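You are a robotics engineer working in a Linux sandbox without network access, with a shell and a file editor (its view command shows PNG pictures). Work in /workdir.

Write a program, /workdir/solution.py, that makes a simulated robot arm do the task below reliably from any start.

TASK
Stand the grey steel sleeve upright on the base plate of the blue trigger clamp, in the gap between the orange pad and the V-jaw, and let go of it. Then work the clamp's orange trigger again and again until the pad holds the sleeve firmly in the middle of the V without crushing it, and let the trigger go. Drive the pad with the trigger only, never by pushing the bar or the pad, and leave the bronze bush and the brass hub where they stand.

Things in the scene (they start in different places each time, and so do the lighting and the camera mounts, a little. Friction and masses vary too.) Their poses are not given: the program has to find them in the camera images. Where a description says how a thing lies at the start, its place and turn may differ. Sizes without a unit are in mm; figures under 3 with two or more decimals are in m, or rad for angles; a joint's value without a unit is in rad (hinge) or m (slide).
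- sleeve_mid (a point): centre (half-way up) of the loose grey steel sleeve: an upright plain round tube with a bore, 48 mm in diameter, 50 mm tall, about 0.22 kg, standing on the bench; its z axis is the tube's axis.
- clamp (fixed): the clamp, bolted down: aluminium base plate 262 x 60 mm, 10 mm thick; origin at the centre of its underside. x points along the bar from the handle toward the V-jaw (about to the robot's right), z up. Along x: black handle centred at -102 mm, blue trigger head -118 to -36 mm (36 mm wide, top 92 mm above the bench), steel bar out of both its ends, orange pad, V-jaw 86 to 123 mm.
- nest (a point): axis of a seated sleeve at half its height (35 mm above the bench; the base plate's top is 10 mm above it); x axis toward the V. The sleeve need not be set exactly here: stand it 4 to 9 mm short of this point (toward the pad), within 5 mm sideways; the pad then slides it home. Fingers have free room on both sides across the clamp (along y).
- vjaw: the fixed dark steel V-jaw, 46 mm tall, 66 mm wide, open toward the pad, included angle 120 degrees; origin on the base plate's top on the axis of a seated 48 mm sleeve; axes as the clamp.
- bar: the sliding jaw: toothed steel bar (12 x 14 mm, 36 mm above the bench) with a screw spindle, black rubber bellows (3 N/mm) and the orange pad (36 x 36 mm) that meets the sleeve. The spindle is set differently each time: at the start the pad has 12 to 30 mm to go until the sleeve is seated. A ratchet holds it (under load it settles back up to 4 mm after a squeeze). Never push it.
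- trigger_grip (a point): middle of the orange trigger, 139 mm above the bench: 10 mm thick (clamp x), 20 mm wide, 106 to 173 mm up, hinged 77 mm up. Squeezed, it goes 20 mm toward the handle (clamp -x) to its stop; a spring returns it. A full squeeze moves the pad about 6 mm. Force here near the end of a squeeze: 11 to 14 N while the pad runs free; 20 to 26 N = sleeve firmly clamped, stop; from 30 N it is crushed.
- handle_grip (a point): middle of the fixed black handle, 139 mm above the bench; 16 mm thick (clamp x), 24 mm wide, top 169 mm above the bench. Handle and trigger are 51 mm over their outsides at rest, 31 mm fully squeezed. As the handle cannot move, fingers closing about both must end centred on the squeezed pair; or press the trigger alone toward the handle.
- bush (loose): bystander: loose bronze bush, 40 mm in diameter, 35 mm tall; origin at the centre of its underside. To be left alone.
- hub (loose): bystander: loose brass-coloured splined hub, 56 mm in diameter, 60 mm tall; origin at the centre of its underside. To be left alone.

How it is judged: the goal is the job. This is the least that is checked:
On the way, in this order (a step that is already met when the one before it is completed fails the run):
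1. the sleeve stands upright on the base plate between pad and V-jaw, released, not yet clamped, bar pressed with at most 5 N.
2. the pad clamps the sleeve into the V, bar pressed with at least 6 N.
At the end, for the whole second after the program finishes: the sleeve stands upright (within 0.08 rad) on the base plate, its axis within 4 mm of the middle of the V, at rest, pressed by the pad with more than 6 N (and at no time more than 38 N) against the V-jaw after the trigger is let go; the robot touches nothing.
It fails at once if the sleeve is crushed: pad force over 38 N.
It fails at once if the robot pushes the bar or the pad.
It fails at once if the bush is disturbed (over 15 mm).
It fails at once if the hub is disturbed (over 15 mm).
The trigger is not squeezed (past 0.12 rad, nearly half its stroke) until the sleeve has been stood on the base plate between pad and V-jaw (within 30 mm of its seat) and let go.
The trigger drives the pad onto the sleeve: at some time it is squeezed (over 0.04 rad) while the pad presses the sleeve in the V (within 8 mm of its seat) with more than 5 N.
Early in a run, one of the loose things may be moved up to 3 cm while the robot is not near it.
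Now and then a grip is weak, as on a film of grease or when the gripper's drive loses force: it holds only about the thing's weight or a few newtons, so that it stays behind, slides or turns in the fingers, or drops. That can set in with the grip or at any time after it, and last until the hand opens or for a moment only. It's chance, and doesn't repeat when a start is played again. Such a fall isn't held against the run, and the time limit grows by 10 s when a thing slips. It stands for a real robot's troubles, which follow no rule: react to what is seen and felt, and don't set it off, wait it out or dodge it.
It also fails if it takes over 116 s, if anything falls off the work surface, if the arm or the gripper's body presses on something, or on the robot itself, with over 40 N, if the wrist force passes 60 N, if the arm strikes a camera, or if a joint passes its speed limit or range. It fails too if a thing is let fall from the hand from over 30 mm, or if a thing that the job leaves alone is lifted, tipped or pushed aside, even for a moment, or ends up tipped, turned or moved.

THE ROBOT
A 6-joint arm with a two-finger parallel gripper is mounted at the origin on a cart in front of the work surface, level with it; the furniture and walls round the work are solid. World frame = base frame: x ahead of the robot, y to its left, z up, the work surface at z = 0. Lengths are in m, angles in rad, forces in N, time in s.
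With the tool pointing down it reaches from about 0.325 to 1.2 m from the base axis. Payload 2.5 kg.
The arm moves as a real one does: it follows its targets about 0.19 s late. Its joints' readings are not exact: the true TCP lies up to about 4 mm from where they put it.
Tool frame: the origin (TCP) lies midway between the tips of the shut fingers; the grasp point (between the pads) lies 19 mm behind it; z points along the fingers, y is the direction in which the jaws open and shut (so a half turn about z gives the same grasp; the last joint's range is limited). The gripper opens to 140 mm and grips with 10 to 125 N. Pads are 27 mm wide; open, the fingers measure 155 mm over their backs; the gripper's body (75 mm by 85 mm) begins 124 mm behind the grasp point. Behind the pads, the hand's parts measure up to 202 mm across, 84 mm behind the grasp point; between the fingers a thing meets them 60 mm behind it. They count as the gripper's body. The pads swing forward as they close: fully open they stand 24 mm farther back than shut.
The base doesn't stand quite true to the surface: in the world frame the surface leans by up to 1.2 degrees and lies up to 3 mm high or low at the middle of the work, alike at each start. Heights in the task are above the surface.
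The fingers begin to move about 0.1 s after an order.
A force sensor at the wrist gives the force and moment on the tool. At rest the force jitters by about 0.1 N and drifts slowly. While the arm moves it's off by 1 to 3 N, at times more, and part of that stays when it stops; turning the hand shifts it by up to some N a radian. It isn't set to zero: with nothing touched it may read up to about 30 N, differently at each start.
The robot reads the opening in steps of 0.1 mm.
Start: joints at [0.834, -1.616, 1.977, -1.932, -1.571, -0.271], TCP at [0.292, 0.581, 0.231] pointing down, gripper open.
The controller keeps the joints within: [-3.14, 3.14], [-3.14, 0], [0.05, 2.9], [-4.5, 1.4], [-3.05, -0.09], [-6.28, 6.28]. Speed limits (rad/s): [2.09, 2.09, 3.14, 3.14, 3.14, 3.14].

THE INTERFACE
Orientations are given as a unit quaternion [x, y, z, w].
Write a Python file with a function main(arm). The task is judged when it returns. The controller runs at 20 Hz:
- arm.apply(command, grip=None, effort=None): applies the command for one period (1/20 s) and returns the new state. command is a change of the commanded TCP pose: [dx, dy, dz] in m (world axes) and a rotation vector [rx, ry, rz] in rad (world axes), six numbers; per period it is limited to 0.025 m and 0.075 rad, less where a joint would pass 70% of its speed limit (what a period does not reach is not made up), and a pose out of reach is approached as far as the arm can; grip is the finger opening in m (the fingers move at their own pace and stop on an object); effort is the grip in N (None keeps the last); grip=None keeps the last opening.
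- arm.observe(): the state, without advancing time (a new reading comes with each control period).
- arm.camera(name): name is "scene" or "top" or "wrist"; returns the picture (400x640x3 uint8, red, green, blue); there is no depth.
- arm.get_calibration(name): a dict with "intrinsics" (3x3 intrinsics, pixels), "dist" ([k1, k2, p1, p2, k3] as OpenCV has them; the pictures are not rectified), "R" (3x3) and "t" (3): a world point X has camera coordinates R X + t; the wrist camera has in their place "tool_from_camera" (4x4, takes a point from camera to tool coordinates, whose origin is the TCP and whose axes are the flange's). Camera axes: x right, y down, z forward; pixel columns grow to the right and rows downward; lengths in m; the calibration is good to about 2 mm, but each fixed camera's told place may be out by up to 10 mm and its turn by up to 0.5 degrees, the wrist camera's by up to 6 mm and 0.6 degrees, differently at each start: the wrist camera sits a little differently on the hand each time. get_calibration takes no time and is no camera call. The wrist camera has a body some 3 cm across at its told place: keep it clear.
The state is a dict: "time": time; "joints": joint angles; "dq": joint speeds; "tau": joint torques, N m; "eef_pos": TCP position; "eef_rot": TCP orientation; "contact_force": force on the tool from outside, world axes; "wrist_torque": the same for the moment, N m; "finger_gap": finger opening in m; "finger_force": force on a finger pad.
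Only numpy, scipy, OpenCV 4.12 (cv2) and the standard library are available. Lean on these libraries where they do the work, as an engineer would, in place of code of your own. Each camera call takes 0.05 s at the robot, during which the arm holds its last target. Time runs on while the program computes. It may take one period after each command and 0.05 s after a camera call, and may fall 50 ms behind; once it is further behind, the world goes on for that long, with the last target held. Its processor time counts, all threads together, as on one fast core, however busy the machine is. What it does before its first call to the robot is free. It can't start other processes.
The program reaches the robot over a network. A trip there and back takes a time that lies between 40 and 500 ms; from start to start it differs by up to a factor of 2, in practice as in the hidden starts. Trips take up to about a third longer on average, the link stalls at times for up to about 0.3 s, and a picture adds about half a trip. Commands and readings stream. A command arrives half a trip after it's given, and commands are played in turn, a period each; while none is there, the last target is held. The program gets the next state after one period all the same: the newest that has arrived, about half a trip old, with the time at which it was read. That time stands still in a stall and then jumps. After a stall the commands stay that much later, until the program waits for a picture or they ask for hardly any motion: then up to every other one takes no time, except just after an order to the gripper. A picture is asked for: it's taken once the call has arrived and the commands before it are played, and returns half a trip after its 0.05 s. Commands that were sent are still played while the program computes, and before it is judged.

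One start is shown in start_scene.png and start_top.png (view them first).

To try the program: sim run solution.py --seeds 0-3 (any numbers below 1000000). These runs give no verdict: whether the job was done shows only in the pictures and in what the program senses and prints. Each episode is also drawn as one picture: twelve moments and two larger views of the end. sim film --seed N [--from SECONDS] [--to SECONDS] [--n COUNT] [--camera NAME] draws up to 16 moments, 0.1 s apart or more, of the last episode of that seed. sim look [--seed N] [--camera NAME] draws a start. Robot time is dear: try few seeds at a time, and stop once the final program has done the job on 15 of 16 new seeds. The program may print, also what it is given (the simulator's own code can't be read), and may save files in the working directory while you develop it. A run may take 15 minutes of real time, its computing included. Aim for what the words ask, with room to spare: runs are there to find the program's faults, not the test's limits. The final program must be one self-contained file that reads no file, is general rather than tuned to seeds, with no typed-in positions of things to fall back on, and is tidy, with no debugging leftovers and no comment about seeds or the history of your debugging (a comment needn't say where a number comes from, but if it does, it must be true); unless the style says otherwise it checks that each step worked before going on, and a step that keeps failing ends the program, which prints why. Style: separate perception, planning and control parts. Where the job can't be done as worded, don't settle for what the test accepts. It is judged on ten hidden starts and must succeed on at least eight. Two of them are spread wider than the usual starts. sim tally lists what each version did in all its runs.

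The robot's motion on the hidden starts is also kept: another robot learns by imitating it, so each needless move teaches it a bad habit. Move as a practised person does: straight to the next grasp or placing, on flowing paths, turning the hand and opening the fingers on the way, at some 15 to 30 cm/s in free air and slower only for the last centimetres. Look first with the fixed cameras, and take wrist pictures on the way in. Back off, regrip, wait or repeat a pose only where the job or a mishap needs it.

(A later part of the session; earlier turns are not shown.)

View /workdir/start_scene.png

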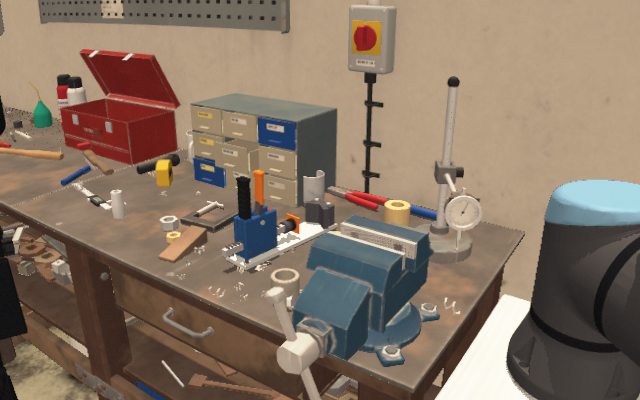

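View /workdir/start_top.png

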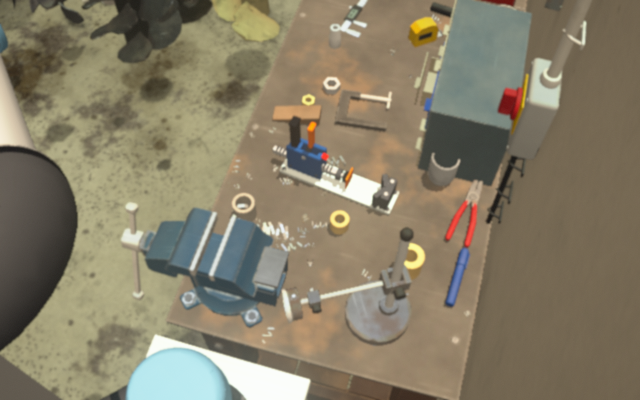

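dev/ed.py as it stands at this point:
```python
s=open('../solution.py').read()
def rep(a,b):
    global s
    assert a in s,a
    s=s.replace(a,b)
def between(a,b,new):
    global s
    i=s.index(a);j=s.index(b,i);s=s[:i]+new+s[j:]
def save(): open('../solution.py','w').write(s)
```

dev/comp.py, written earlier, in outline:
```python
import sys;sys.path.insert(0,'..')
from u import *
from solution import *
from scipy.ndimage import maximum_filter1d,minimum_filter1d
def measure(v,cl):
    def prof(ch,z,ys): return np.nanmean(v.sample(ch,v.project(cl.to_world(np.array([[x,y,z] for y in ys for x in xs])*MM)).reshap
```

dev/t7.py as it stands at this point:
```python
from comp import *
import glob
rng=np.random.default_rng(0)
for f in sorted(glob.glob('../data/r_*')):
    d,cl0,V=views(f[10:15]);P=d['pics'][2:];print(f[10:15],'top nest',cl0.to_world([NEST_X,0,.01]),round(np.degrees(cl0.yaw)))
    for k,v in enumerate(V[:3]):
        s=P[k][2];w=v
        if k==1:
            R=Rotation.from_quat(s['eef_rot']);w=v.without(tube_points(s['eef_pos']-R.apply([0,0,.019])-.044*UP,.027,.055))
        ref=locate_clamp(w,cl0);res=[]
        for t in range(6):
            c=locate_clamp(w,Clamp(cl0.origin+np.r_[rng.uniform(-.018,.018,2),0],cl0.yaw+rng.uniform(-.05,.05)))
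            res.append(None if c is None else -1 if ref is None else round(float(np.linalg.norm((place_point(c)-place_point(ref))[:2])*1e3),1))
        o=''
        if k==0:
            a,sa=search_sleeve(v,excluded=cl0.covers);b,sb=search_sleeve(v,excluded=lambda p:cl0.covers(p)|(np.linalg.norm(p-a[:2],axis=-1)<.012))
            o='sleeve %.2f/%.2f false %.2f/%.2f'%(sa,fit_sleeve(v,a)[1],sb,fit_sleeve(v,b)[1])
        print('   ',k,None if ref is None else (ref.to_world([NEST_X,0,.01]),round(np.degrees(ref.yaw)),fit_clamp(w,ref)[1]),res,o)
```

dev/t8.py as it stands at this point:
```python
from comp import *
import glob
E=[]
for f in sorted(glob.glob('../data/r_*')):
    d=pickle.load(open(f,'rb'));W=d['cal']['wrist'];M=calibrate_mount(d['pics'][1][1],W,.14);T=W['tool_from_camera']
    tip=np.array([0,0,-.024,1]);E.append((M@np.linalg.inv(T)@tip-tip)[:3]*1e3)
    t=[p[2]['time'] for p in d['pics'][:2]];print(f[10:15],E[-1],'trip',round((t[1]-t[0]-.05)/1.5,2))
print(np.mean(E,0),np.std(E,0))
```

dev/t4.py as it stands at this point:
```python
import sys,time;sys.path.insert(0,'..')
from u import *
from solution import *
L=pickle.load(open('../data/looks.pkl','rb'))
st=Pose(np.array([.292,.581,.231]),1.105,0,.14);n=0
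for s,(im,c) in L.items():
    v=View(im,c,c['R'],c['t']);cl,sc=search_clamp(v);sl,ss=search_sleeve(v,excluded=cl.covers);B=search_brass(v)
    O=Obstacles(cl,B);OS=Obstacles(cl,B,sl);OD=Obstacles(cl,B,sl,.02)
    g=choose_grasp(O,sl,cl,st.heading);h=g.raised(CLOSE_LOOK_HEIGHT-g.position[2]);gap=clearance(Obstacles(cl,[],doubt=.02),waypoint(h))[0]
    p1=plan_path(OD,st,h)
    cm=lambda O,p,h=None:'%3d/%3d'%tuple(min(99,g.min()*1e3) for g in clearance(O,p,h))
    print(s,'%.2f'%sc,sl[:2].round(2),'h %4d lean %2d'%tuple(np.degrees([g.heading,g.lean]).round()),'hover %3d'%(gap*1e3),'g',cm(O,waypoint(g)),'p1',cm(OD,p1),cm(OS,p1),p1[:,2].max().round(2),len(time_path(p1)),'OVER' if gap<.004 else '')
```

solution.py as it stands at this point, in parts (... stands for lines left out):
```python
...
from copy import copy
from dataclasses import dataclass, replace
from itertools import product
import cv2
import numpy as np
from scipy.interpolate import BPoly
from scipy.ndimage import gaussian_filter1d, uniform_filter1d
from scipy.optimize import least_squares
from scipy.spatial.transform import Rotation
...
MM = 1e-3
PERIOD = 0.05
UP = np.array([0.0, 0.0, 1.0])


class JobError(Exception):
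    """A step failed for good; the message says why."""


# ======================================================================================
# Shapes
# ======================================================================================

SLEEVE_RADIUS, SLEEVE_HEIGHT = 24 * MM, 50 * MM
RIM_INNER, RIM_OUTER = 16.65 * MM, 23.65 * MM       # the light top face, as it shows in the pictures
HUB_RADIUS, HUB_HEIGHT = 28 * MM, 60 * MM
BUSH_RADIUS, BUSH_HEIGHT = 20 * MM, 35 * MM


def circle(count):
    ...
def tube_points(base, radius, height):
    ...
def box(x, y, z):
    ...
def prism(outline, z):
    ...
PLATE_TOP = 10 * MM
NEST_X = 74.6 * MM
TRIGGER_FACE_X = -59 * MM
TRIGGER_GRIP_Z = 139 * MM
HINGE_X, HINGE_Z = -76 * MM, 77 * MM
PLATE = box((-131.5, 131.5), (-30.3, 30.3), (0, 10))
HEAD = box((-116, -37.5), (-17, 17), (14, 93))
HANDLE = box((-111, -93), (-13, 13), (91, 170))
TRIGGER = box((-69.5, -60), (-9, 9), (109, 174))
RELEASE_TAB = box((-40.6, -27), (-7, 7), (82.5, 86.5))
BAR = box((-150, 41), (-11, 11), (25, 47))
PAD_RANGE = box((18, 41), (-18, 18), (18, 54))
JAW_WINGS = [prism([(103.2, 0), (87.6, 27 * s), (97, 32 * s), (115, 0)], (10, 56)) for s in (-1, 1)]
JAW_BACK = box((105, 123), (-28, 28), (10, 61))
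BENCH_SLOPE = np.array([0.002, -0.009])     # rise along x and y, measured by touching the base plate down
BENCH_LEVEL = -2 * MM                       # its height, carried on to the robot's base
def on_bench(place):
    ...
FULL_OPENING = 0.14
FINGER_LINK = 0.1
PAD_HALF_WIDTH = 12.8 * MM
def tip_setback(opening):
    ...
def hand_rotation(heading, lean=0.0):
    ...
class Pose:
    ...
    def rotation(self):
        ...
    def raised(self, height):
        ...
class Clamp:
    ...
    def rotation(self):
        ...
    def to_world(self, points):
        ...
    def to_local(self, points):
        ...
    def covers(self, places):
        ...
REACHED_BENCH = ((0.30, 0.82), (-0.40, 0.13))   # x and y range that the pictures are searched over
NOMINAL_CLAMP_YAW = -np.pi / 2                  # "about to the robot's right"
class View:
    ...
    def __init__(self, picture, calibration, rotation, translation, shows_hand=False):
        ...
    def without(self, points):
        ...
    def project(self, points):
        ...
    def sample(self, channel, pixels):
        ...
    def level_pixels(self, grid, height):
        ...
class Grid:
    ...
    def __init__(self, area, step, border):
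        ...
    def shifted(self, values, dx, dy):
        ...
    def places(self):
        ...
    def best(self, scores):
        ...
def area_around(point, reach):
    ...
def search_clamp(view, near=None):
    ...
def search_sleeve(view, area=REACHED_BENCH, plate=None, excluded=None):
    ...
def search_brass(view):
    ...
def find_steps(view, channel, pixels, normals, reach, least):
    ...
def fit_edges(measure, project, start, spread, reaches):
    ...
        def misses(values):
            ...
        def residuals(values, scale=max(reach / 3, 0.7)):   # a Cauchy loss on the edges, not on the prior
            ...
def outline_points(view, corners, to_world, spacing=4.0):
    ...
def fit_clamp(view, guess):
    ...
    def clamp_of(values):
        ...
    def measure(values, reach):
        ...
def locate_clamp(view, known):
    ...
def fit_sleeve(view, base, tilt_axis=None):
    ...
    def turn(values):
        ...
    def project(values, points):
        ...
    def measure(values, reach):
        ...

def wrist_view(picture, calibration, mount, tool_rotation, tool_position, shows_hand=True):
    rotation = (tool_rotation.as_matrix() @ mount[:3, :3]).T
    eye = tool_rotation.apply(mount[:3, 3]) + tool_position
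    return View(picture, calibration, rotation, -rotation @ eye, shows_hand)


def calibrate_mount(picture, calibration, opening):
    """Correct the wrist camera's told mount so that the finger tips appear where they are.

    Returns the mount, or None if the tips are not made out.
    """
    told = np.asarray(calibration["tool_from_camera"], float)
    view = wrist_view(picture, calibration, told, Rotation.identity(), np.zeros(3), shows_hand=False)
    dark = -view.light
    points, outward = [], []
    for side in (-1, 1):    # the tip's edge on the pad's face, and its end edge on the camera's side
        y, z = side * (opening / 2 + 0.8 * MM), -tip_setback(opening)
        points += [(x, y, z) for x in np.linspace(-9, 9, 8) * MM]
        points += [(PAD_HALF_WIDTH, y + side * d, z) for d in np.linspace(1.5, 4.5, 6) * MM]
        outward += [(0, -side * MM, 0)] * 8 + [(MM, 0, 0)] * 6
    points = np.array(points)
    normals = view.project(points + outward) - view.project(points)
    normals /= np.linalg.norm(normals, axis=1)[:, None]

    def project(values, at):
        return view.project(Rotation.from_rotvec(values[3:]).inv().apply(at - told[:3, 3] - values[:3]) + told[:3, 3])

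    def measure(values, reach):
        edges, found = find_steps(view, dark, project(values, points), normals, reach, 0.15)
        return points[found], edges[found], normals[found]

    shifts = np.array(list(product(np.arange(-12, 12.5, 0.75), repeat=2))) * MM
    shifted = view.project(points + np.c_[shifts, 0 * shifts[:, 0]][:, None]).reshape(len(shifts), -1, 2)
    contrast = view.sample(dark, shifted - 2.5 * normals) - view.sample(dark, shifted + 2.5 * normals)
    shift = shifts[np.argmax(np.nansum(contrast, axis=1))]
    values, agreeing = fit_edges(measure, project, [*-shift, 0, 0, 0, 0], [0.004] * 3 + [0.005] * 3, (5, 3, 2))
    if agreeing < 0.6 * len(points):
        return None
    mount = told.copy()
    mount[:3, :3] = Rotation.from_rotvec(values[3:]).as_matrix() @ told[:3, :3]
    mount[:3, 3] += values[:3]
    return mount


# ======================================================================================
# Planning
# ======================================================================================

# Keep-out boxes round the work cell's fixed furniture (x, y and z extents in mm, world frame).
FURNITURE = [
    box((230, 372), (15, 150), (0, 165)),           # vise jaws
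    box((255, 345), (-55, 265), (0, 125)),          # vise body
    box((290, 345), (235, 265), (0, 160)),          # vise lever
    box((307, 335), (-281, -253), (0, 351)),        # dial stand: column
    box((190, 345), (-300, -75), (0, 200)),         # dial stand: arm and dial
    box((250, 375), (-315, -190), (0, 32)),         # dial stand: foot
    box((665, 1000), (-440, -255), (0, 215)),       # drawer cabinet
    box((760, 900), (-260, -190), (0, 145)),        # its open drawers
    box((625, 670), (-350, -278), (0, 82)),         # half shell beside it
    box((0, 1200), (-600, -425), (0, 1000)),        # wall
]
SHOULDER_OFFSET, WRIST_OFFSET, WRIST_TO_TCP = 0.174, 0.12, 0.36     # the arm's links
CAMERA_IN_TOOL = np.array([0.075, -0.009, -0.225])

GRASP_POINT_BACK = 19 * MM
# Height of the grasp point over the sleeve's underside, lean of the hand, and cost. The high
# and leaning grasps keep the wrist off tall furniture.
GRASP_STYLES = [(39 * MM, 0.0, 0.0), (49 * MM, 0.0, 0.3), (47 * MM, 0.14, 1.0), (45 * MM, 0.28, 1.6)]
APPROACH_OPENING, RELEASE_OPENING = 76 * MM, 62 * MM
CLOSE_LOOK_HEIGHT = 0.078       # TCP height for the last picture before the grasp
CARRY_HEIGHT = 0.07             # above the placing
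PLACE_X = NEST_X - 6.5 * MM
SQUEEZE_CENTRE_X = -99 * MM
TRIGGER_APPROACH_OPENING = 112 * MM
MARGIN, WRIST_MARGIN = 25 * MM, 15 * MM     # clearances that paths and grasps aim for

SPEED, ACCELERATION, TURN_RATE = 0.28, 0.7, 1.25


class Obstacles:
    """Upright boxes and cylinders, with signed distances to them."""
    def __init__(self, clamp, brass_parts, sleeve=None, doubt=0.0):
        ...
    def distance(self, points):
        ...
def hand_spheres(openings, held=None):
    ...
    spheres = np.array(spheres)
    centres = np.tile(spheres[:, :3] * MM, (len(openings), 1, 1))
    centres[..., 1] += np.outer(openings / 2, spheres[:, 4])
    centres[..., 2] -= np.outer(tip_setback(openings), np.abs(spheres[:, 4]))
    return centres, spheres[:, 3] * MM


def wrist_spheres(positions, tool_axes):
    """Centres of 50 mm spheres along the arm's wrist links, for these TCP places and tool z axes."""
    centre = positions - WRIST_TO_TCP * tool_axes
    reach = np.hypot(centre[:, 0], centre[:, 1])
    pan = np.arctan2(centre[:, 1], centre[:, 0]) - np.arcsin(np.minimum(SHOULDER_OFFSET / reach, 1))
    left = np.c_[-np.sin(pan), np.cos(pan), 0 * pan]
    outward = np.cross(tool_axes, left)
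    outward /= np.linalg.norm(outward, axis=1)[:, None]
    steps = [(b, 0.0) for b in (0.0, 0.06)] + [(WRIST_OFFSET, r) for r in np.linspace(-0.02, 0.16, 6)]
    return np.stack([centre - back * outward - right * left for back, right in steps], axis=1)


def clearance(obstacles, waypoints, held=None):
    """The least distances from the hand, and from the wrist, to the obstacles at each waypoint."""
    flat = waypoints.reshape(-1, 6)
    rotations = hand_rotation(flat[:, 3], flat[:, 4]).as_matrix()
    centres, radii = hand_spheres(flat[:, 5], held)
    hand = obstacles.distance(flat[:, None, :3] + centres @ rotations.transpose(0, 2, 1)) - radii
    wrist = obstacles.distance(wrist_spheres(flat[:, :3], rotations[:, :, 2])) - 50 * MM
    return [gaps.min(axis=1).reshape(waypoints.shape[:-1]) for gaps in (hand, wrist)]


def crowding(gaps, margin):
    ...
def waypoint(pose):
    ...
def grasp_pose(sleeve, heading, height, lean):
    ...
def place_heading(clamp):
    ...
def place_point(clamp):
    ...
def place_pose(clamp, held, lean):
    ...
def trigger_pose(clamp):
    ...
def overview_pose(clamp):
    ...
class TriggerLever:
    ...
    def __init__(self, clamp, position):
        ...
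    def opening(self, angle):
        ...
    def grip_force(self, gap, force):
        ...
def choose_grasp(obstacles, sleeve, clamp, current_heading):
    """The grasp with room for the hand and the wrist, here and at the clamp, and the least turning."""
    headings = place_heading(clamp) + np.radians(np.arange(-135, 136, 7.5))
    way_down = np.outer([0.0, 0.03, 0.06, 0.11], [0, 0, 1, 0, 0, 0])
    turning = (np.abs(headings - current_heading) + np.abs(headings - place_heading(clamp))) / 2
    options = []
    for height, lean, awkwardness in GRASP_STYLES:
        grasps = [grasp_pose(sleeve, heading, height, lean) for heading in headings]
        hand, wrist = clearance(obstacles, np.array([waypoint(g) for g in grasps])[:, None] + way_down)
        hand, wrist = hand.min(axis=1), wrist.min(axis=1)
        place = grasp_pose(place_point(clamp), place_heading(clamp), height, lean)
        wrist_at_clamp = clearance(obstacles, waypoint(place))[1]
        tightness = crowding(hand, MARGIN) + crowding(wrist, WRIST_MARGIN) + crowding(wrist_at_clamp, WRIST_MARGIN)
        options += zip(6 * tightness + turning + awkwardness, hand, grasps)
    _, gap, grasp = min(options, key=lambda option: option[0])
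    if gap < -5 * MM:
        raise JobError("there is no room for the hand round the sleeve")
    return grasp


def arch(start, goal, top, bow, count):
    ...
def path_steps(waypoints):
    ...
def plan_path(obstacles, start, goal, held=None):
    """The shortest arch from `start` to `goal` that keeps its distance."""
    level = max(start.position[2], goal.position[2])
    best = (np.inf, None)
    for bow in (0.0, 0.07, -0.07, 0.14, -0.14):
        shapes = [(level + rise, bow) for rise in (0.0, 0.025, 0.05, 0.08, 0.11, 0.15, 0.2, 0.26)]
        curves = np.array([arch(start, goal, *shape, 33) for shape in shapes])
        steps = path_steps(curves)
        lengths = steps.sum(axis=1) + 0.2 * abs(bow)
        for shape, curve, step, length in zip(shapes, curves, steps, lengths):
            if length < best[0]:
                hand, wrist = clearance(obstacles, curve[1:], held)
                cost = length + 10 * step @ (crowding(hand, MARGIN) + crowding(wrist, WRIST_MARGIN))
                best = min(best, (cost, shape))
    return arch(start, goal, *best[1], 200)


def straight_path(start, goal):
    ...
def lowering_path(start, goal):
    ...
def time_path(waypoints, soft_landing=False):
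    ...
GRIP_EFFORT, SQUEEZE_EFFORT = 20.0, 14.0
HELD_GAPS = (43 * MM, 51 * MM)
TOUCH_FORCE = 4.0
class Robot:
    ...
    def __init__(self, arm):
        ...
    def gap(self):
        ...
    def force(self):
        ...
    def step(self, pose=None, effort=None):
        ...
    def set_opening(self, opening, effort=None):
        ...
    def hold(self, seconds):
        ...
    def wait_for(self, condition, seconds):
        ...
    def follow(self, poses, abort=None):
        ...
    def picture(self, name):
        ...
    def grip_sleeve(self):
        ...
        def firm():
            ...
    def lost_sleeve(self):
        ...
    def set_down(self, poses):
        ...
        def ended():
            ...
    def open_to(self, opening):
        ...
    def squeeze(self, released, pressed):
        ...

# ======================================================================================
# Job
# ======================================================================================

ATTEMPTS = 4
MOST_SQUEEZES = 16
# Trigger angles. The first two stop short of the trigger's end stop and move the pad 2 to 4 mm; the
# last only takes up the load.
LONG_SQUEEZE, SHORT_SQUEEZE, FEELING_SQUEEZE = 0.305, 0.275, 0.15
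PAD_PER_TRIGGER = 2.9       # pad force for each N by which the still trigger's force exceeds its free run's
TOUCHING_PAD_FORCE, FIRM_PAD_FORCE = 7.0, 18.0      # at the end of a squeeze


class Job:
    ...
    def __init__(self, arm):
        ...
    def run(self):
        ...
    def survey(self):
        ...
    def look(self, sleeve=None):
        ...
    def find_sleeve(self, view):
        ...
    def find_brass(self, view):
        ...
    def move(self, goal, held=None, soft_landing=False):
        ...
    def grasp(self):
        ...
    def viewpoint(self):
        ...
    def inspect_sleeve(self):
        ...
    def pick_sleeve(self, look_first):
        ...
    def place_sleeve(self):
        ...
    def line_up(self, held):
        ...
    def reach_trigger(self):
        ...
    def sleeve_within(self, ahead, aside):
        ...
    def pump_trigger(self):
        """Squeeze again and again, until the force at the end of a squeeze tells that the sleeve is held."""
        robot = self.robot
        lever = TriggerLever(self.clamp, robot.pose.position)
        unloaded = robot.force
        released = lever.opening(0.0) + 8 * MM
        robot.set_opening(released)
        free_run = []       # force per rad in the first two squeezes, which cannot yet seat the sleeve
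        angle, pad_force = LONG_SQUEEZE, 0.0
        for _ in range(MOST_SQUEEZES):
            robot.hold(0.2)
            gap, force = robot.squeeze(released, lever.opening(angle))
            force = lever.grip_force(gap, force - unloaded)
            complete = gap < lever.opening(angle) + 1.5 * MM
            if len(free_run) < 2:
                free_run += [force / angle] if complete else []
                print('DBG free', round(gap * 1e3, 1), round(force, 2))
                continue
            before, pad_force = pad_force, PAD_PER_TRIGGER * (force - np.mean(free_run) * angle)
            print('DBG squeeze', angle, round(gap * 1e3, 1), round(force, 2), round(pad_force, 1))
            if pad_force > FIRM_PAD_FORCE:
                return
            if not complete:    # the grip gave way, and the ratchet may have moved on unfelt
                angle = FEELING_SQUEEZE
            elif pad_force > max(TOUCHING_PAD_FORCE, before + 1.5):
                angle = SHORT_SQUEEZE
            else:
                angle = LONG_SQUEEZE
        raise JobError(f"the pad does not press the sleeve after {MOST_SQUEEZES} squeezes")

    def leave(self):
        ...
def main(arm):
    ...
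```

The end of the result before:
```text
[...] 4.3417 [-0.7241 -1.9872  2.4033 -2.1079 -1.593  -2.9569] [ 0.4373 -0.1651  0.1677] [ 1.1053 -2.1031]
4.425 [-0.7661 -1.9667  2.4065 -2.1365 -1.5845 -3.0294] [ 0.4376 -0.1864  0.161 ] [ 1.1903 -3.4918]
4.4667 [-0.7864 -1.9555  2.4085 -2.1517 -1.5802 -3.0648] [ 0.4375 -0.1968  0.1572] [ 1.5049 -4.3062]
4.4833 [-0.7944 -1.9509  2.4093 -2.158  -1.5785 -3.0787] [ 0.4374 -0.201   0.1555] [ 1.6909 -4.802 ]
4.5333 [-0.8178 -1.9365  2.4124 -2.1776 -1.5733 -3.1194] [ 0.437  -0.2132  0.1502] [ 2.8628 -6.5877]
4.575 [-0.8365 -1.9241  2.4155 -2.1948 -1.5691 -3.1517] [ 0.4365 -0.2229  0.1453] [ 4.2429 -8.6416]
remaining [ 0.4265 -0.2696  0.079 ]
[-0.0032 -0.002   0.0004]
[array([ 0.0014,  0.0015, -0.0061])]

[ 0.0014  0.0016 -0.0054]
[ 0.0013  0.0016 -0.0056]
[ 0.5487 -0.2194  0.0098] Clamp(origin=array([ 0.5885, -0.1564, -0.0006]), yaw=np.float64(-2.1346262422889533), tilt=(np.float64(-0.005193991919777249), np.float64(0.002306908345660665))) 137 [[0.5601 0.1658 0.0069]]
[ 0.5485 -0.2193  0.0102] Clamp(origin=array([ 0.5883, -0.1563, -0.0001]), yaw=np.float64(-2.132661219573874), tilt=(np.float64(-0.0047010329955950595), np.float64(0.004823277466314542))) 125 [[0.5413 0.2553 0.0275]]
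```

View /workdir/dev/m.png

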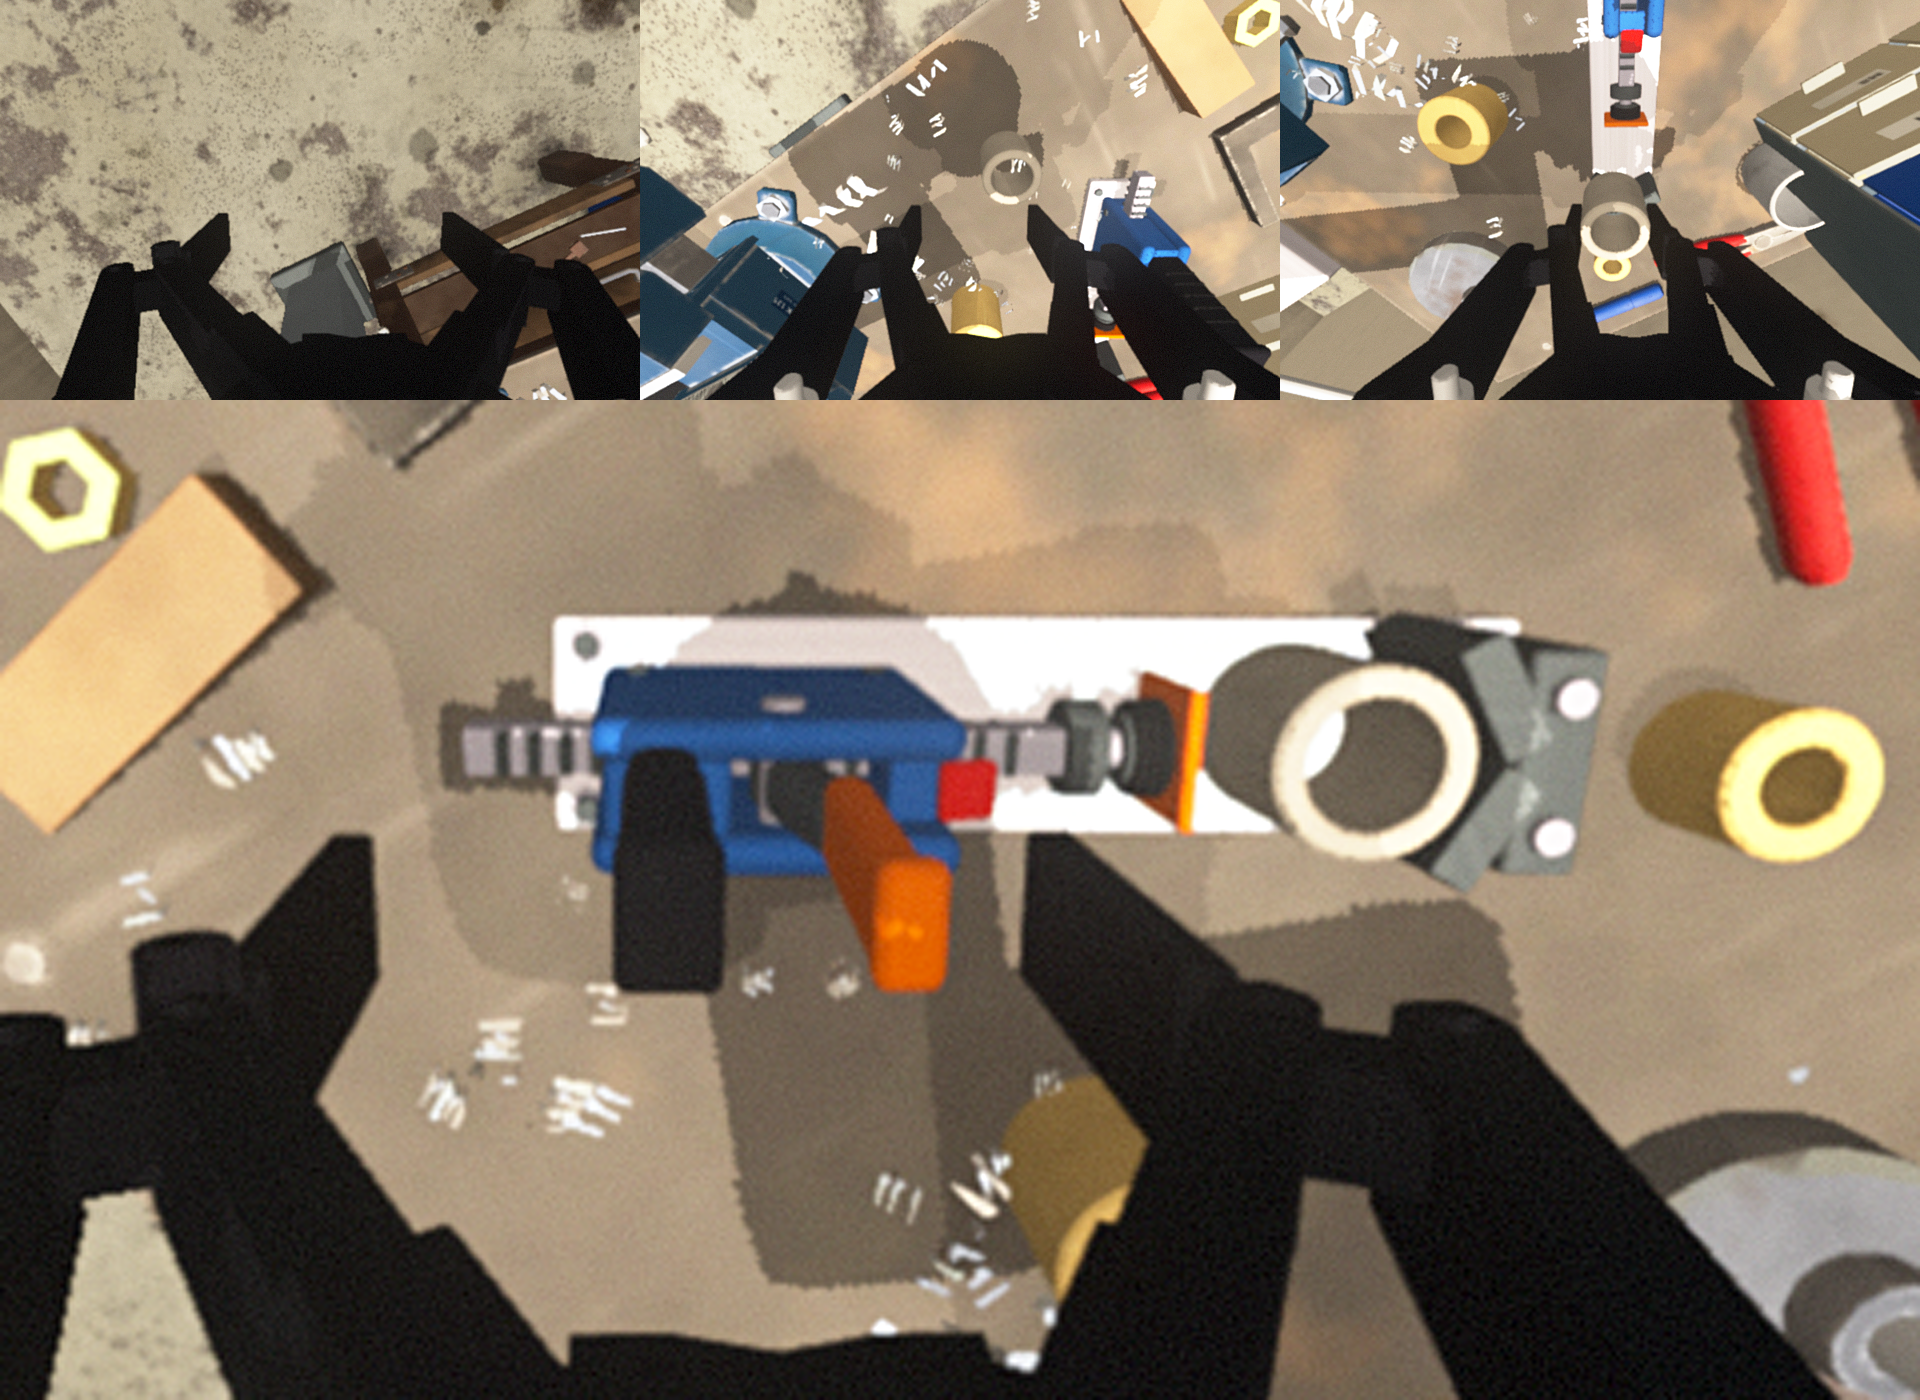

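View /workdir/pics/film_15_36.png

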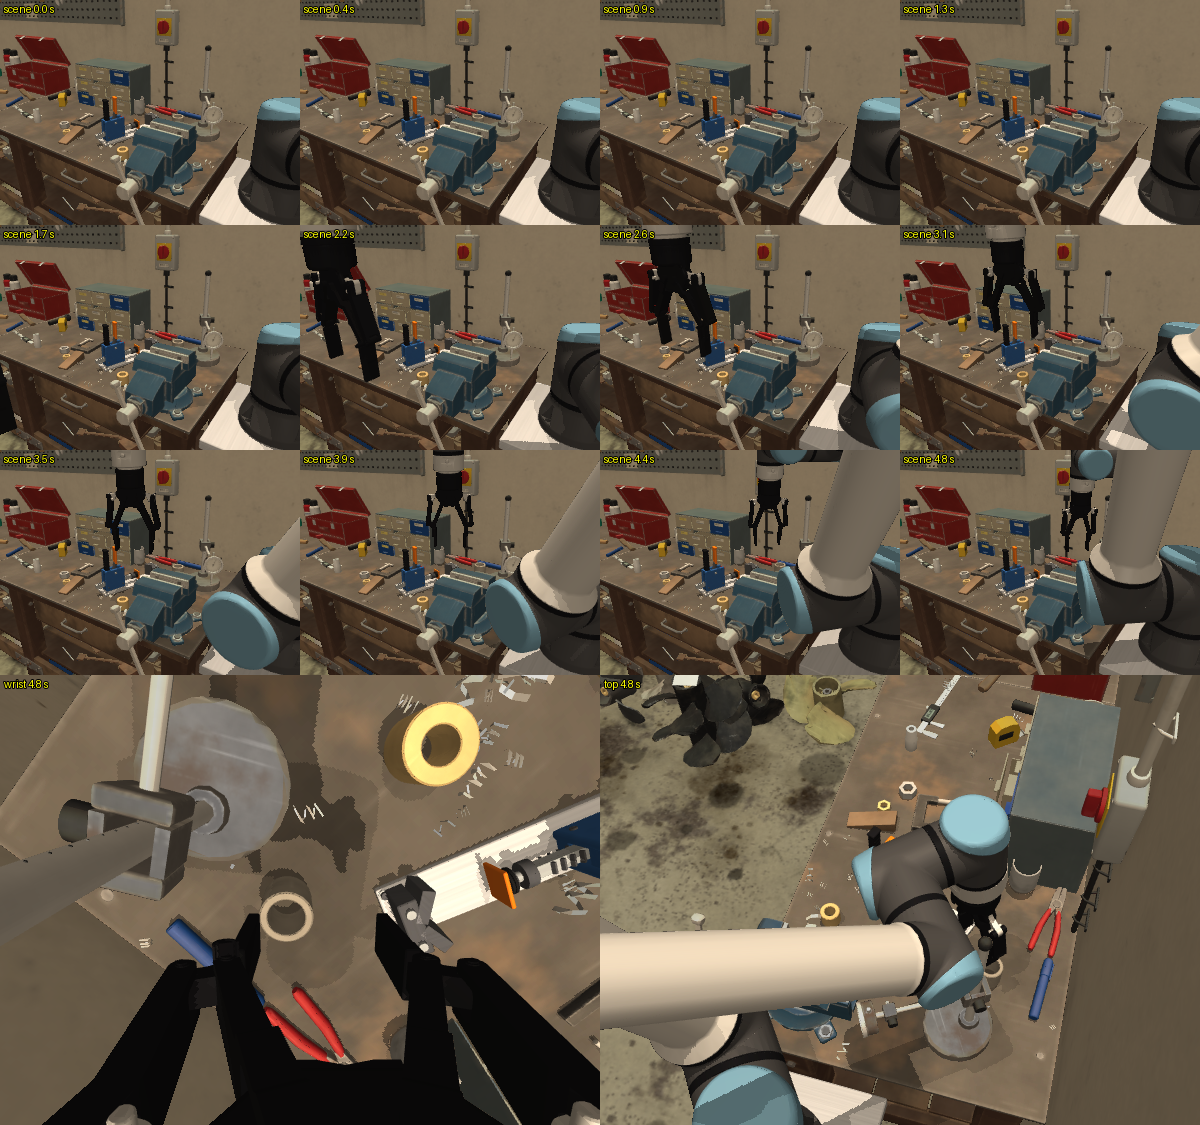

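```bash
cd /workdir/dev; python3 - <<'E'
from ed import *
between("def calibrate_mount","\n# ======================================================================================\n# Planning",'''def calibrate_mount(picture, calibration, opening):
    """Correct the wrist camera's told mount so that the finger tips appear where they are.

    Returns the mount, or None if the tips are not made out.
    """
    told = np.asarray(calibration["tool_from_camera"], float)
    view = wrist_view(picture, calibration, told, Rotation.identity(), np.zeros(3), shows_hand=False)
    hand_level = np.median(view.light[-8:, 280:380])
    black = np.clip((hand_level + 0.55 - view.light) / 0.3, 0, 1)
    shifts = np.array(list(product(range(-22, 23), repeat=2)))
    points, normals, rough = [], [], []
    for side in (-1, 1):    # the tip's edge on the pad's face, and its end edge on the camera's side
        y, z = side * (opening / 2 + 0.8 * MM), -tip_setback(opening)
        tip = np.array([(x, y, z) for x in np.linspace(-9, 9, 8) * MM]
                       + [(PAD_HALF_WIDTH, y + side * d, z) for d in np.linspace(1.5, 4.5, 6) * MM])
        pixels = view.project(tip)
        outward = view.project(tip + ([(0, -side * MM, 0)] * 8 + [(MM, 0, 0)] * 6)) - pixels
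        outward /= np.linalg.norm(outward, axis=1)[:, None]
        shifted = pixels + shifts[:, None]
        contrast = view.sample(black, shifted - 2 * outward) - view.sample(black, shifted + 2 * outward)
        points.append(tip)
        normals.append(outward)
        rough.append(shifted[np.argmax(np.nansum(contrast, axis=1))])
    points, normals, rough = np.vstack(points), np.vstack(normals), np.vstack(rough)

    def project(values, at):
        return view.project(Rotation.from_rotvec(values[3:]).inv().apply(at - told[:3, 3] - values[:3]) + told[:3, 3])

    def measure(_, reach):
        edges, found = find_steps(view, -view.grey, rough, normals, reach, 0.015)
        return points[found], edges[found], normals[found]

    shift = least_squares(lambda t: (project(np.r_[t, 0, 0, 0], points) - rough).ravel(), np.zeros(3)).x
    values, agreeing = fit_edges(measure, project, [*shift, 0, 0, 0], [0.004] * 3 + [0.005] * 3, (3,))
    if agreeing < 0.6 * len(points):
        return None
    mount = told.copy()
    mount[:3, :3] = Rotation.from_rotvec(values[3:]).as_matrix() @ told[:3, :3]
    mount[:3, 3] += values[:3]
    return mount

''')
between("def wrist_spheres","def clearance",'''def arm_spheres(positions, tool_axes):
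    """Spheres along the arm's wrist links and on its shoulder, for these TCP places and tool z axes."""
    centre = positions - WRIST_TO_TCP * tool_axes
    reach = np.hypot(centre[:, 0], centre[:, 1])
    pan = np.arctan2(centre[:, 1], centre[:, 0]) - np.arcsin(np.minimum(SIDE_OFFSET / reach, 1))
    left = np.c_[-np.sin(pan), np.cos(pan), 0 * pan]
    outward = np.cross(tool_axes, left)
    outward /= np.linalg.norm(outward, axis=1)[:, None]
    steps = [(b, 0.0) for b in (0.0, 0.06)] + [(WRIST_OFFSET, r) for r in np.linspace(-0.02, 0.16, 6)]
    wrist = [centre - back * outward - right * left for back, right in steps]
    shoulder = SHOULDER_HEIGHT * UP + SHOULDER_OUT * left
    return np.stack(wrist + [shoulder], axis=1), np.array([WRIST_RADIUS] * len(wrist) + [SHOULDER_RADIUS])


''')
rep('''    wrist = obstacles.distance(wrist_spheres(flat[:, :3], rotations[:, :, 2])) - 50 * MM
    return [gaps.min(axis=1).reshape(waypoints.shape[:-1]) for gaps in (hand, wrist)]''','''    centres, radii = arm_spheres(flat[:, :3], rotations[:, :, 2])
    arm = obstacles.distance(centres) - radii
    return [gaps.min(axis=1).reshape(waypoints.shape[:-1]) for gaps in (hand, arm)]''')
rep("SHOULDER_OFFSET, WRIST_OFFSET, WRIST_TO_TCP = 0.174, 0.12, 0.36     # the arm's links","""# The arm's links.
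SIDE_OFFSET, WRIST_OFFSET, WRIST_TO_TCP, WRIST_RADIUS = 0.174, 0.12, 0.36, 0.05
SHOULDER_HEIGHT, SHOULDER_OUT, SHOULDER_RADIUS = 0.181, 0.206, 0.078""")
rep("from the hand, and from the wrist, to","from the hand, and from the arm, to")
import ed
ed.s=ed.s.replace('WRIST_MARGIN','ARM_MARGIN').replace('hand, wrist =','hand, arm =').replace('wrist.min(','arm.min(').replace('wrist_at_clamp','arm_at_clamp').replace('crowding(wrist,','crowding(arm,').replace('the hand and the wrist, here','the hand and the arm, here').replace('keep the wrist off tall','keep the arm off tall')
rep("(45 * MM, 0.28, 1.6)]","(47 * MM, 0.21, 1.3), (47 * MM, 0.28, 1.6)]")
rep("GRASP_STYLES = [(39 * MM, 0.0, 0.0), (49 * MM, 0.0, 0.3), (47 * MM, 0.14, 1.0), ","GRASP_STYLES = [(39 * MM, 0.0, 0.0), (49 * MM, 0.0, 0.3),\n                (47 * MM, 0.14, 1.0), ")
between("# Trigger angles.","class Job",'''# Trigger angles: a long squeeze stops just short of the end stop and moves the pad 4 mm; a feeling
# squeeze only takes up the load.
LONG_SQUEEZE, FEELING_SQUEEZE = 0.305, 0.15
PAD_PER_TRIGGER = 2.9       # pad force for each N by which the still trigger's force exceeds its free run's
PAD_PER_SQUEEZE, PAD_PER_ANGLE = 12.0, 65.0     # pad force gained by a long squeeze, and per rad of a squeeze
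FIRM_PAD_FORCE, AIMED_PAD_FORCE = 17.0, 22.5    # at the end of a squeeze


''')
rep("angle, pad_force = LONG_SQUEEZE, 0.0","angle = LONG_SQUEEZE")
rep("before, pad_force = pad_force, PAD_PER","pad_force = PAD_PER")
rep('''            elif pad_force > max(TOUCHING_PAD_FORCE, before + 1.5):
                angle = SHORT_SQUEEZE
''','''            elif angle == LONG_SQUEEZE:     # cut the last squeeze short
                angle -= max(pad_force + PAD_PER_SQUEEZE - AIMED_PAD_FORCE, 0.0) / PAD_PER_ANGLE
''')
save()
E
cat > t8.py <<'E'
from comp import *
import glob
E=[]
for f in sorted(glob.glob('../data/r_*')):
    d=pickle.load(open(f,'rb'));W=d['cal']['wrist'];T=W['tool_from_camera'];o=[]
    for n,im,s,i in d['pics'][1:5]:
        if s['finger_gap']<.06:continue
        M=calibrate_mount(im,W,s['finger_gap']);tip=np.array([0,0,-.024,1]);o.append(None if M is None else ((M@np.linalg.inv(T)@tip-tip)[:3]*1e3).round(1))
    E.append(o[0]);print(f[10:15],*o)
print(np.mean(E,0),np.std(E,0))
E
python3 t8.py; python3 t7.py | grep -v '^    0'
sed -i "s/'p1',cm(OD,p1),cm(OS,p1)/'pl',cm(O,waypoint(place_pose(cl,g.rotation.inv().apply(sl-g.position),g.lean))),'p1',cm(OS,p1)/" t4.py; python3 t4.py | awk '{printf "%s%s",$0,(NR%2?"  ||  ":"\n")}'
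```

```text
42800 [-0.5  0.9  0.3] [ 0.2  0.8 -0.8] [-0.1  0.9 -0.1]
65527 None [-1.5 -0.7 -7.8] None
68456 [ 0.6 -1.5 -3.3] [ 1.4 -1.6 -4.9] [ 1.  -1.5 -3.7]
73023 [-5.4 -1.8 -3.6] [-4.8 -2.1 -4.9] [-4.8 -1.9 -4.2]
74451 None None None
81302 [ 3.7 -1.6 -2.4] [ 3.9 -1.7 -3.3] [ 3.5 -1.7 -2.5]
82839 [-1.2 -0.2  1.5] [-0.6 -0.5 -0.1] [-0.6 -0.2  0.9]
84824 [-0.4 -2.1  3.1] [ 0.3 -2.2  1.5] [ 0.1 -2.2  2.7]
86599 [-2.1 -2.4 -4.3]
91570 [ 2.6 -1.7  0.2] [ 3.2 -1.9 -1.7] [ 2.4 -1.8 -0.3]
42800 top nest [ 0.4842 -0.1324  0.0097] -126
    1 (array([ 0.4892, -0.1383,  0.009 ]), -124, 157) [0.0, 0.0, 0.0, 0.0, 0.0, 0.2] 
    2 (array([ 0.4892, -0.1384,  0.0101]), -124, 133) [0.0, 0.0, 0.0, 0.0, 0.0, 0.0] 
0 0.89 [0.49 0.03] h   69 lean  0 hover   8 g  29/ 99 pl   4/ 16 p1  29/ 99 0.23 56   ||  1 0.84 [ 0.56 -0.17] h   27 lean  0 hover  43 g  21/ 10 pl   4/ 75 p1  34/ 41 0.23 71 
2 0.75 [ 0.52 -0.03] h   68 lean  0 hover  43 g  40/ 75 pl   4/ 77 p1  38/ 78 0.23 61   ||  3 0.80 [ 0.41 -0.16] h   38 lean  8 hover  22 g  22/ 27 pl   3/ 70 p1  22/ 27 0.23 69 
4 0.77 [0.56 0.04] h   57 lean  8 hover  38 g  60/ 99 pl   3/ 22 p1  37/ 99 0.23 58   ||  5 0.82 [ 0.49 -0.05] h   92 lean  0 hover  31 g  24/ 64 pl   4/ 17 p1  36/ 64 0.23 62 
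6 0.70 [ 0.52 -0.26] h   33 lean 12 hover  57 g  52/ 15 pl   2/ 85 p1  34/ 30 0.23 76   ||  7 0.82 [0.45 0.02] h   42 lean  0 hover  22 g  21/ 85 pl   4/ 16 p1  22/ 85 0.24 58 
8 0.81 [ 0.43 -0.3 ] h   87 lean 16 hover  17 g   9/  4 pl   1/ 99 p1  17/  4 0.23 80   ||  9 0.80 [ 0.57 -0.17] h   60 lean  0 hover  25 g  22/ 14 pl   4/ 64 p1  36/ 41 0.23 71 
10 0.81 [ 0.55 -0.1 ] h   70 lean  0 hover  32 g  24/ 33 pl   4/ 61 p1  37/ 59 0.23 66   ||  11 0.89 [ 0.44 -0.17] h   69 lean  0 hover  28 g  27/ 13 pl   4/ 52 p1  24/ 13 0.23 69 
12 0.87 [ 0.53 -0.08] h   21 lean  8 hover   8 g  22/ 71 pl   3/ 20 p1  35/ 74 0.23 66   ||  13 0.71 [0.46 0.09] h   66 lean 12 hover  24 g  24/ 99 pl   2/ 21 p1  19/ 99 0.23 52 
14 0.84 [ 0.44 -0.07] h   93 lean  0 hover  25 g  23/ 45 pl   4/ 54 p1  22/ 45 0.24 64   ||  15 0.65 [ 0.41 -0.14] h   39 lean  8 hover  22 g  22/ 33 pl   3/ 16 p1  22/ 33 0.23 67 
16 0.83 [0.51 0.  ] h   66 lean  0 hover  51 g  58/ 90 pl   4/ 63 p1  38/ 90 0.23 58   ||  17 0.73 [ 0.53 -0.01] h   63 lean  0 hover   6 g  20/ 87 pl   4/ 15 p1  26/ 87 0.23 60 
18 0.78 [ 0.43 -0.1 ] h   49 lean  0 hover  24 g  24/ 31 pl   4/ 52 p1  24/ 31 0.24 66   ||  19 0.80 [ 0.45 -0.21] h   64 lean  8 hover  38 g  22/ 14 pl   3/ 79 p1  23/ 21 0.23 71 
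20 0.83 [ 0.44 -0.04] h   61 lean  0 hover   7 g  20/ 59 pl   4/ 21 p1  20/ 59 0.26 63   ||  21 0.70 [0.51 0.05] h   57 lean  8 hover  72 g  77/ 99 pl   3/ 26 p1  37/ 99 0.23 56 
22 0.79 [0.52 0.02] h   69 lean  0 hover  38 g  38/ 99 pl   4/  0 p1  38/ 99 0.23 58   ||  23 0.86 [ 0.53 -0.17] h  102 lean 12 hover  31 g  23/ 23 pl   2/ 57 p1  35/ 45 0.23 72 
24 0.76 [ 0.45 -0.17] h   75 lean  0 hover  31 g  25/ 14 pl   4/ 58 p1  27/ 14 0.23 69   ||  25 0.76 [ 0.46 -0.27] h   94 lean 16 hover  39 g  32/ 15 pl   1/ 87 p1  25/ 15 0.24 78 
26 0.75 [ 0.44 -0.3 ] h   -1 lean 16 hover  55 g  47/  5 pl   1/ 92 p1  33/  5 0.23 80   ||  27 0.84 [ 0.5  -0.11] h   69 lean  0 hover  39 g  40/ 26 pl   4/ 69 p1  37/ 46 0.23 66 
28 0.84 [ 0.47 -0.07] h   70 lean  0 hover  59 g  28/ 54 pl   4/ 53 p1  28/ 54 0.23 62   ||  29 0.81 [0.48 0.05] h   40 lean  0 hover   2 g  23/ 99 pl   4/ 19 p1  20/ 99 0.23 56 OVER
30 0.83 [0.56 0.01] h   78 lean  0 hover  35 g  22/ 97 pl   4/  0 p1  38/ 97 0.23 59   ||  31 0.83 [ 0.48 -0.24] h  114 lean 12 hover  59 g  56/ 12 pl   2/ 87 p1  34/ 13 0.23 76 
32 0.79 [ 0.44 -0.19] h   46 lean  8 hover  23 g  21/ 15 pl   3/ 19 p1  26/ 23 0.23 70   ||  33 0.78 [0.52 0.08] h   66 lean 12 hover  36 g  25/ 99 pl   2/ 19 p1  37/ 99 0.23 54 
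34 0.65 [ 0.49 -0.3 ] h   18 lean 16 hover  57 g  34/ 17 pl   1/ 88 p1  33/ 17 0.23 79   ||  35 0.63 [ 0.52 -0.03] h   68 lean  0 hover  46 g  50/ 79 pl   4/ 83 p1  38/ 79 0.23 60 
36 0.76 [ 0.44 -0.27] h   84 lean 16 hover  22 g  13/ 14 pl   1/ 51 p1  22/ 14 0.23 76   ||  37 0.82 [ 0.46 -0.15] h   68 lean  0 hover  49 g  49/ 21 pl   4/ 77 p1  28/ 23 0.23 68 
38 0.70 [0.45 0.06] h   49 lean  0 hover  12 g  23/ 99 pl   4/ 35 p1  20/ 99 0.23 54   ||  39 0.81 [0.52 0.03] h   66 lean  0 hover  33 g  50/ 99 pl   4/ 65 p1  38/ 99 0.23 57 
40 0.75 [ 0.46 -0.01] h   57 lean  0 hover  22 g  22/ 74 pl   4/ 16 p1  20/ 74 0.23 58   ||  41 0.53 [ 0.54 -0.02] h   57 lean  0 hover   8 g  22/ 83 pl   4/ 59 p1  28/ 84 0.23 61 
42 0.68 [0.54 0.1 ] h   69 lean  0 hover 100 g  99/ 99 pl   0/ 20 p1  39/ 99 0.23 53   ||  43 0.78 [ 0.56 -0.18] h  124 lean 12 hover  31 g  25/ 13 pl   2/ 71 p1  35/ 34 0.23 74 
44 0.87 [ 0.47 -0.05] h   66 lean  0 hover  51 g  38/ 60 pl   4/ 63 p1  28/ 60 0.23 61   ||  45 0.90 [ 0.51 -0.23] h  119 lean 16 hover  50 g  55/ 13 pl   1/ 96 p1  33/ 26 0.23 76 
46 0.82 [ 0.45 -0.22] h   88 lean  8 hover  37 g  29/ 16 pl   3/ 98 p1  21/ 16 0.23 73   ||  47 0.88 [0.56 0.08] h   48 lean 16 hover  90 g  99/ 99 pl   1/ 21 p1  36/ 99 0.23 56 
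48 0.80 [ 0.44 -0.3 ] h    1 lean 16 hover  52 g  45/  5 pl   1/ 78 p1  33/  5 0.23 80   ||  49 0.80 [ 0.55 -0.23] h   51 lean  8 hover  24 g  31/ 13 pl   3/ 68 p1  35/ 37 0.23 74 
50 0.90 [ 0.43 -0.29] h   84 lean 16 hover  18 g   9/  6 pl   1/ 26 p1  18/  6 0.23 78   ||  51 0.80 [ 0.47 -0.15] h   64 lean  0 hover  30 g  38/ 16 pl   4/ 59 p1  30/ 26 0.23 68 
52 0.85 [ 0.51 -0.13] h   66 lean  0 hover  41 g  44/ 12 pl   4/ 69 p1  37/ 41 0.23 67   ||  53 0.83 [0.44 0.06] h   28 lean  0 hover  27 g  26/ 99 pl   4/ 25 p1  20/ 99 0.23 55 
54 0.69 [ 0.44 -0.28] h   87 lean 16 hover  21 g  13/ 11 pl   1/ 53 p1  21/ 11 0.23 77   ||  55 0.84 [ 0.55 -0.17] h   66 lean  8 hover  36 g  44/ 27 pl   3/ 92 p1  35/ 53 0.23 71 
56 0.87 [ 0.48 -0.08] h   64 lean  0 hover  68 g  56/ 52 pl   4/ 52 p1  31/ 52 0.23 63   ||  57 0.80 [ 0.48 -0.26] h  114 lean 16 hover  48 g  53/ 13 pl   1/ 88 p1  33/ 13 0.23 77 
58 0.76 [ 0.44 -0.1 ] h   60 lean 12 hover  42 g  40/ 68 pl   2/ 24 p1  25/ 68 0.24 66   ||  59 0.83 [ 0.51 -0.07] h   88 lean  0 hover  38 g  29/ 51 pl   4/ 61 p1  37/ 62 0.23 63 
60 0.71 [ 0.47 -0.1 ] h   66 lean  0 hover  37 g  43/ 43 pl   4/ 64 p1  28/ 43 0.23 64   ||  61 0.76 [ 0.51 -0.19] h   78 lean 12 hover  45 g  37/ 15 pl   2/ 97 p1  35/ 43 0.23 71 
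62 0.84 [ 0.49 -0.01] h   66 lean  0 hover  47 g  47/ 81 pl   4/ 75 p1  36/ 81 0.23 58   ||  63 0.78 [0.53 0.02] h   64 lean  0 hover  13 g  23/ 98 pl   4/ 79 p1  38/ 98 0.23 58 
64 0.75 [ 0.48 -0.27] h    8 lean 16 hover  53 g  36/ 17 pl   1/ 63 p1  33/ 19 0.23 78   ||  65 0.81 [ 0.45 -0.01] h   56 lean  0 hover  17 g  16/ 75 pl   4/ 38 p1  18/ 75 0.24 60 
66 0.76 [ 0.48 -0.07] h   64 lean  0 hover  67 g  45/ 57 pl   4/ 84 p1  34/ 57 0.23 62   ||  67 0.78 [ 0.42 -0.17] h   12 lean 12 hover  22 g  17/ 12 pl   2/ 13 p1  24/ 27 0.23 70 
68 0.75 [ 0.54 -0.22] h   74 lean 16 hover  54 g  19/ 12 pl   1/ 99 p1  34/ 38 0.23 74   ||  69 0.72 [ 0.45 -0.02] h   96 lean  0 hover  30 g  29/ 67 pl   4/ 59 p1  30/ 67 0.23 60 
70 0.83 [ 0.48 -0.03] h   69 lean  0 hover  18 g  31/ 72 pl   4/ 36 p1  35/ 72 0.23 60   ||  71 0.55 [ 0.57 -0.12] h   51 lean  0 hover  12 g  19/ 26 pl   4/ 14 p1  37/ 54 0.31 75 
72 0.76 [ 0.47 -0.24] h  104 lean 12 hover  47 g  41/ 14 pl   2/ 98 p1  26/ 14 0.23 75   ||  73 0.72 [ 0.56 -0.1 ] h   71 lean  0 hover  30 g  31/ 37 pl   4/ 91 p1  25/ 61 0.23 66 
74 0.84 [ 0.43 -0.11] h   52 lean  0 hover  23 g  23/ 29 pl   4/ 68 p1  22/ 29 0.24 66   ||  75 0.79 [ 0.58 -0.16] h   34 lean  0 hover  25 g  22/ 23 pl   4/ 38 p1  31/ 47 0.24 72 
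76 0.92 [ 0.44 -0.3 ] h    4 lean 16 hover  54 g  47/  7 pl   1/ 93 p1  33/  7 0.23 80   ||  77 0.83 [ 0.43 -0.09] h   62 lean  0 hover   3 g  22/ 36 pl   4/  0 p1  18/ 35 0.24 65 OVER
78 0.84 [ 0.45 -0.25] h   92 lean 12 hover  37 g  30/ 13 pl   2/ 90 p1  24/ 14 0.24 76   ||  79 0.73 [ 0.55 -0.23] h   54 lean  8 hover  34 g  22/ 16 pl   3/ 92 p1  34/ 36 0.23 75 
Traceback (most recent call last):
  File "/workdir/dev/t8.py", line 10, in <module>
    print(np.mean(E,0),np.std(E,0))
          ~~~~~~~^^^^^
ValueError: setting an array element with a sequence. The requested array has an inhomogeneous shape after 1 dimensions. The detected shape was (10,) + inhomogeneous part.
Traceback (most recent call last):
  File "/workdir/dev/t7.py", line 5, in <module>
    d,cl0,V=views(f[10:15]);P=d['pics'][2:];print(f[10:15],'top nest',cl0.to_world([NEST_X,0,.01]),round(np.degrees(cl0.yaw)))
            ~~~~~^^^^^^^^^^
  File "/workdir/dev/comp.py", line 16, in views
    return d,cl,[wrist_view(im,W,M,Rotation.from_quat(s['eef_rot']),s['eef_pos']) for n,im,s,i in P[2:]]
                 ~~~~~~~~~~^^^^^^^^^^^^^^^^^^^^^^^^^^^^^^^^^^^^^^^^^^^^^^^^^^^^^^
  File "/workdir/dev/../solution.py", line 438, in wrist_view
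    rotation = (tool_rotation.as_matrix() @ mount[:3, :3]).T
                                            ~~~~~^^^^^^^^
TypeError: 'NoneType' object is not subscriptable
```

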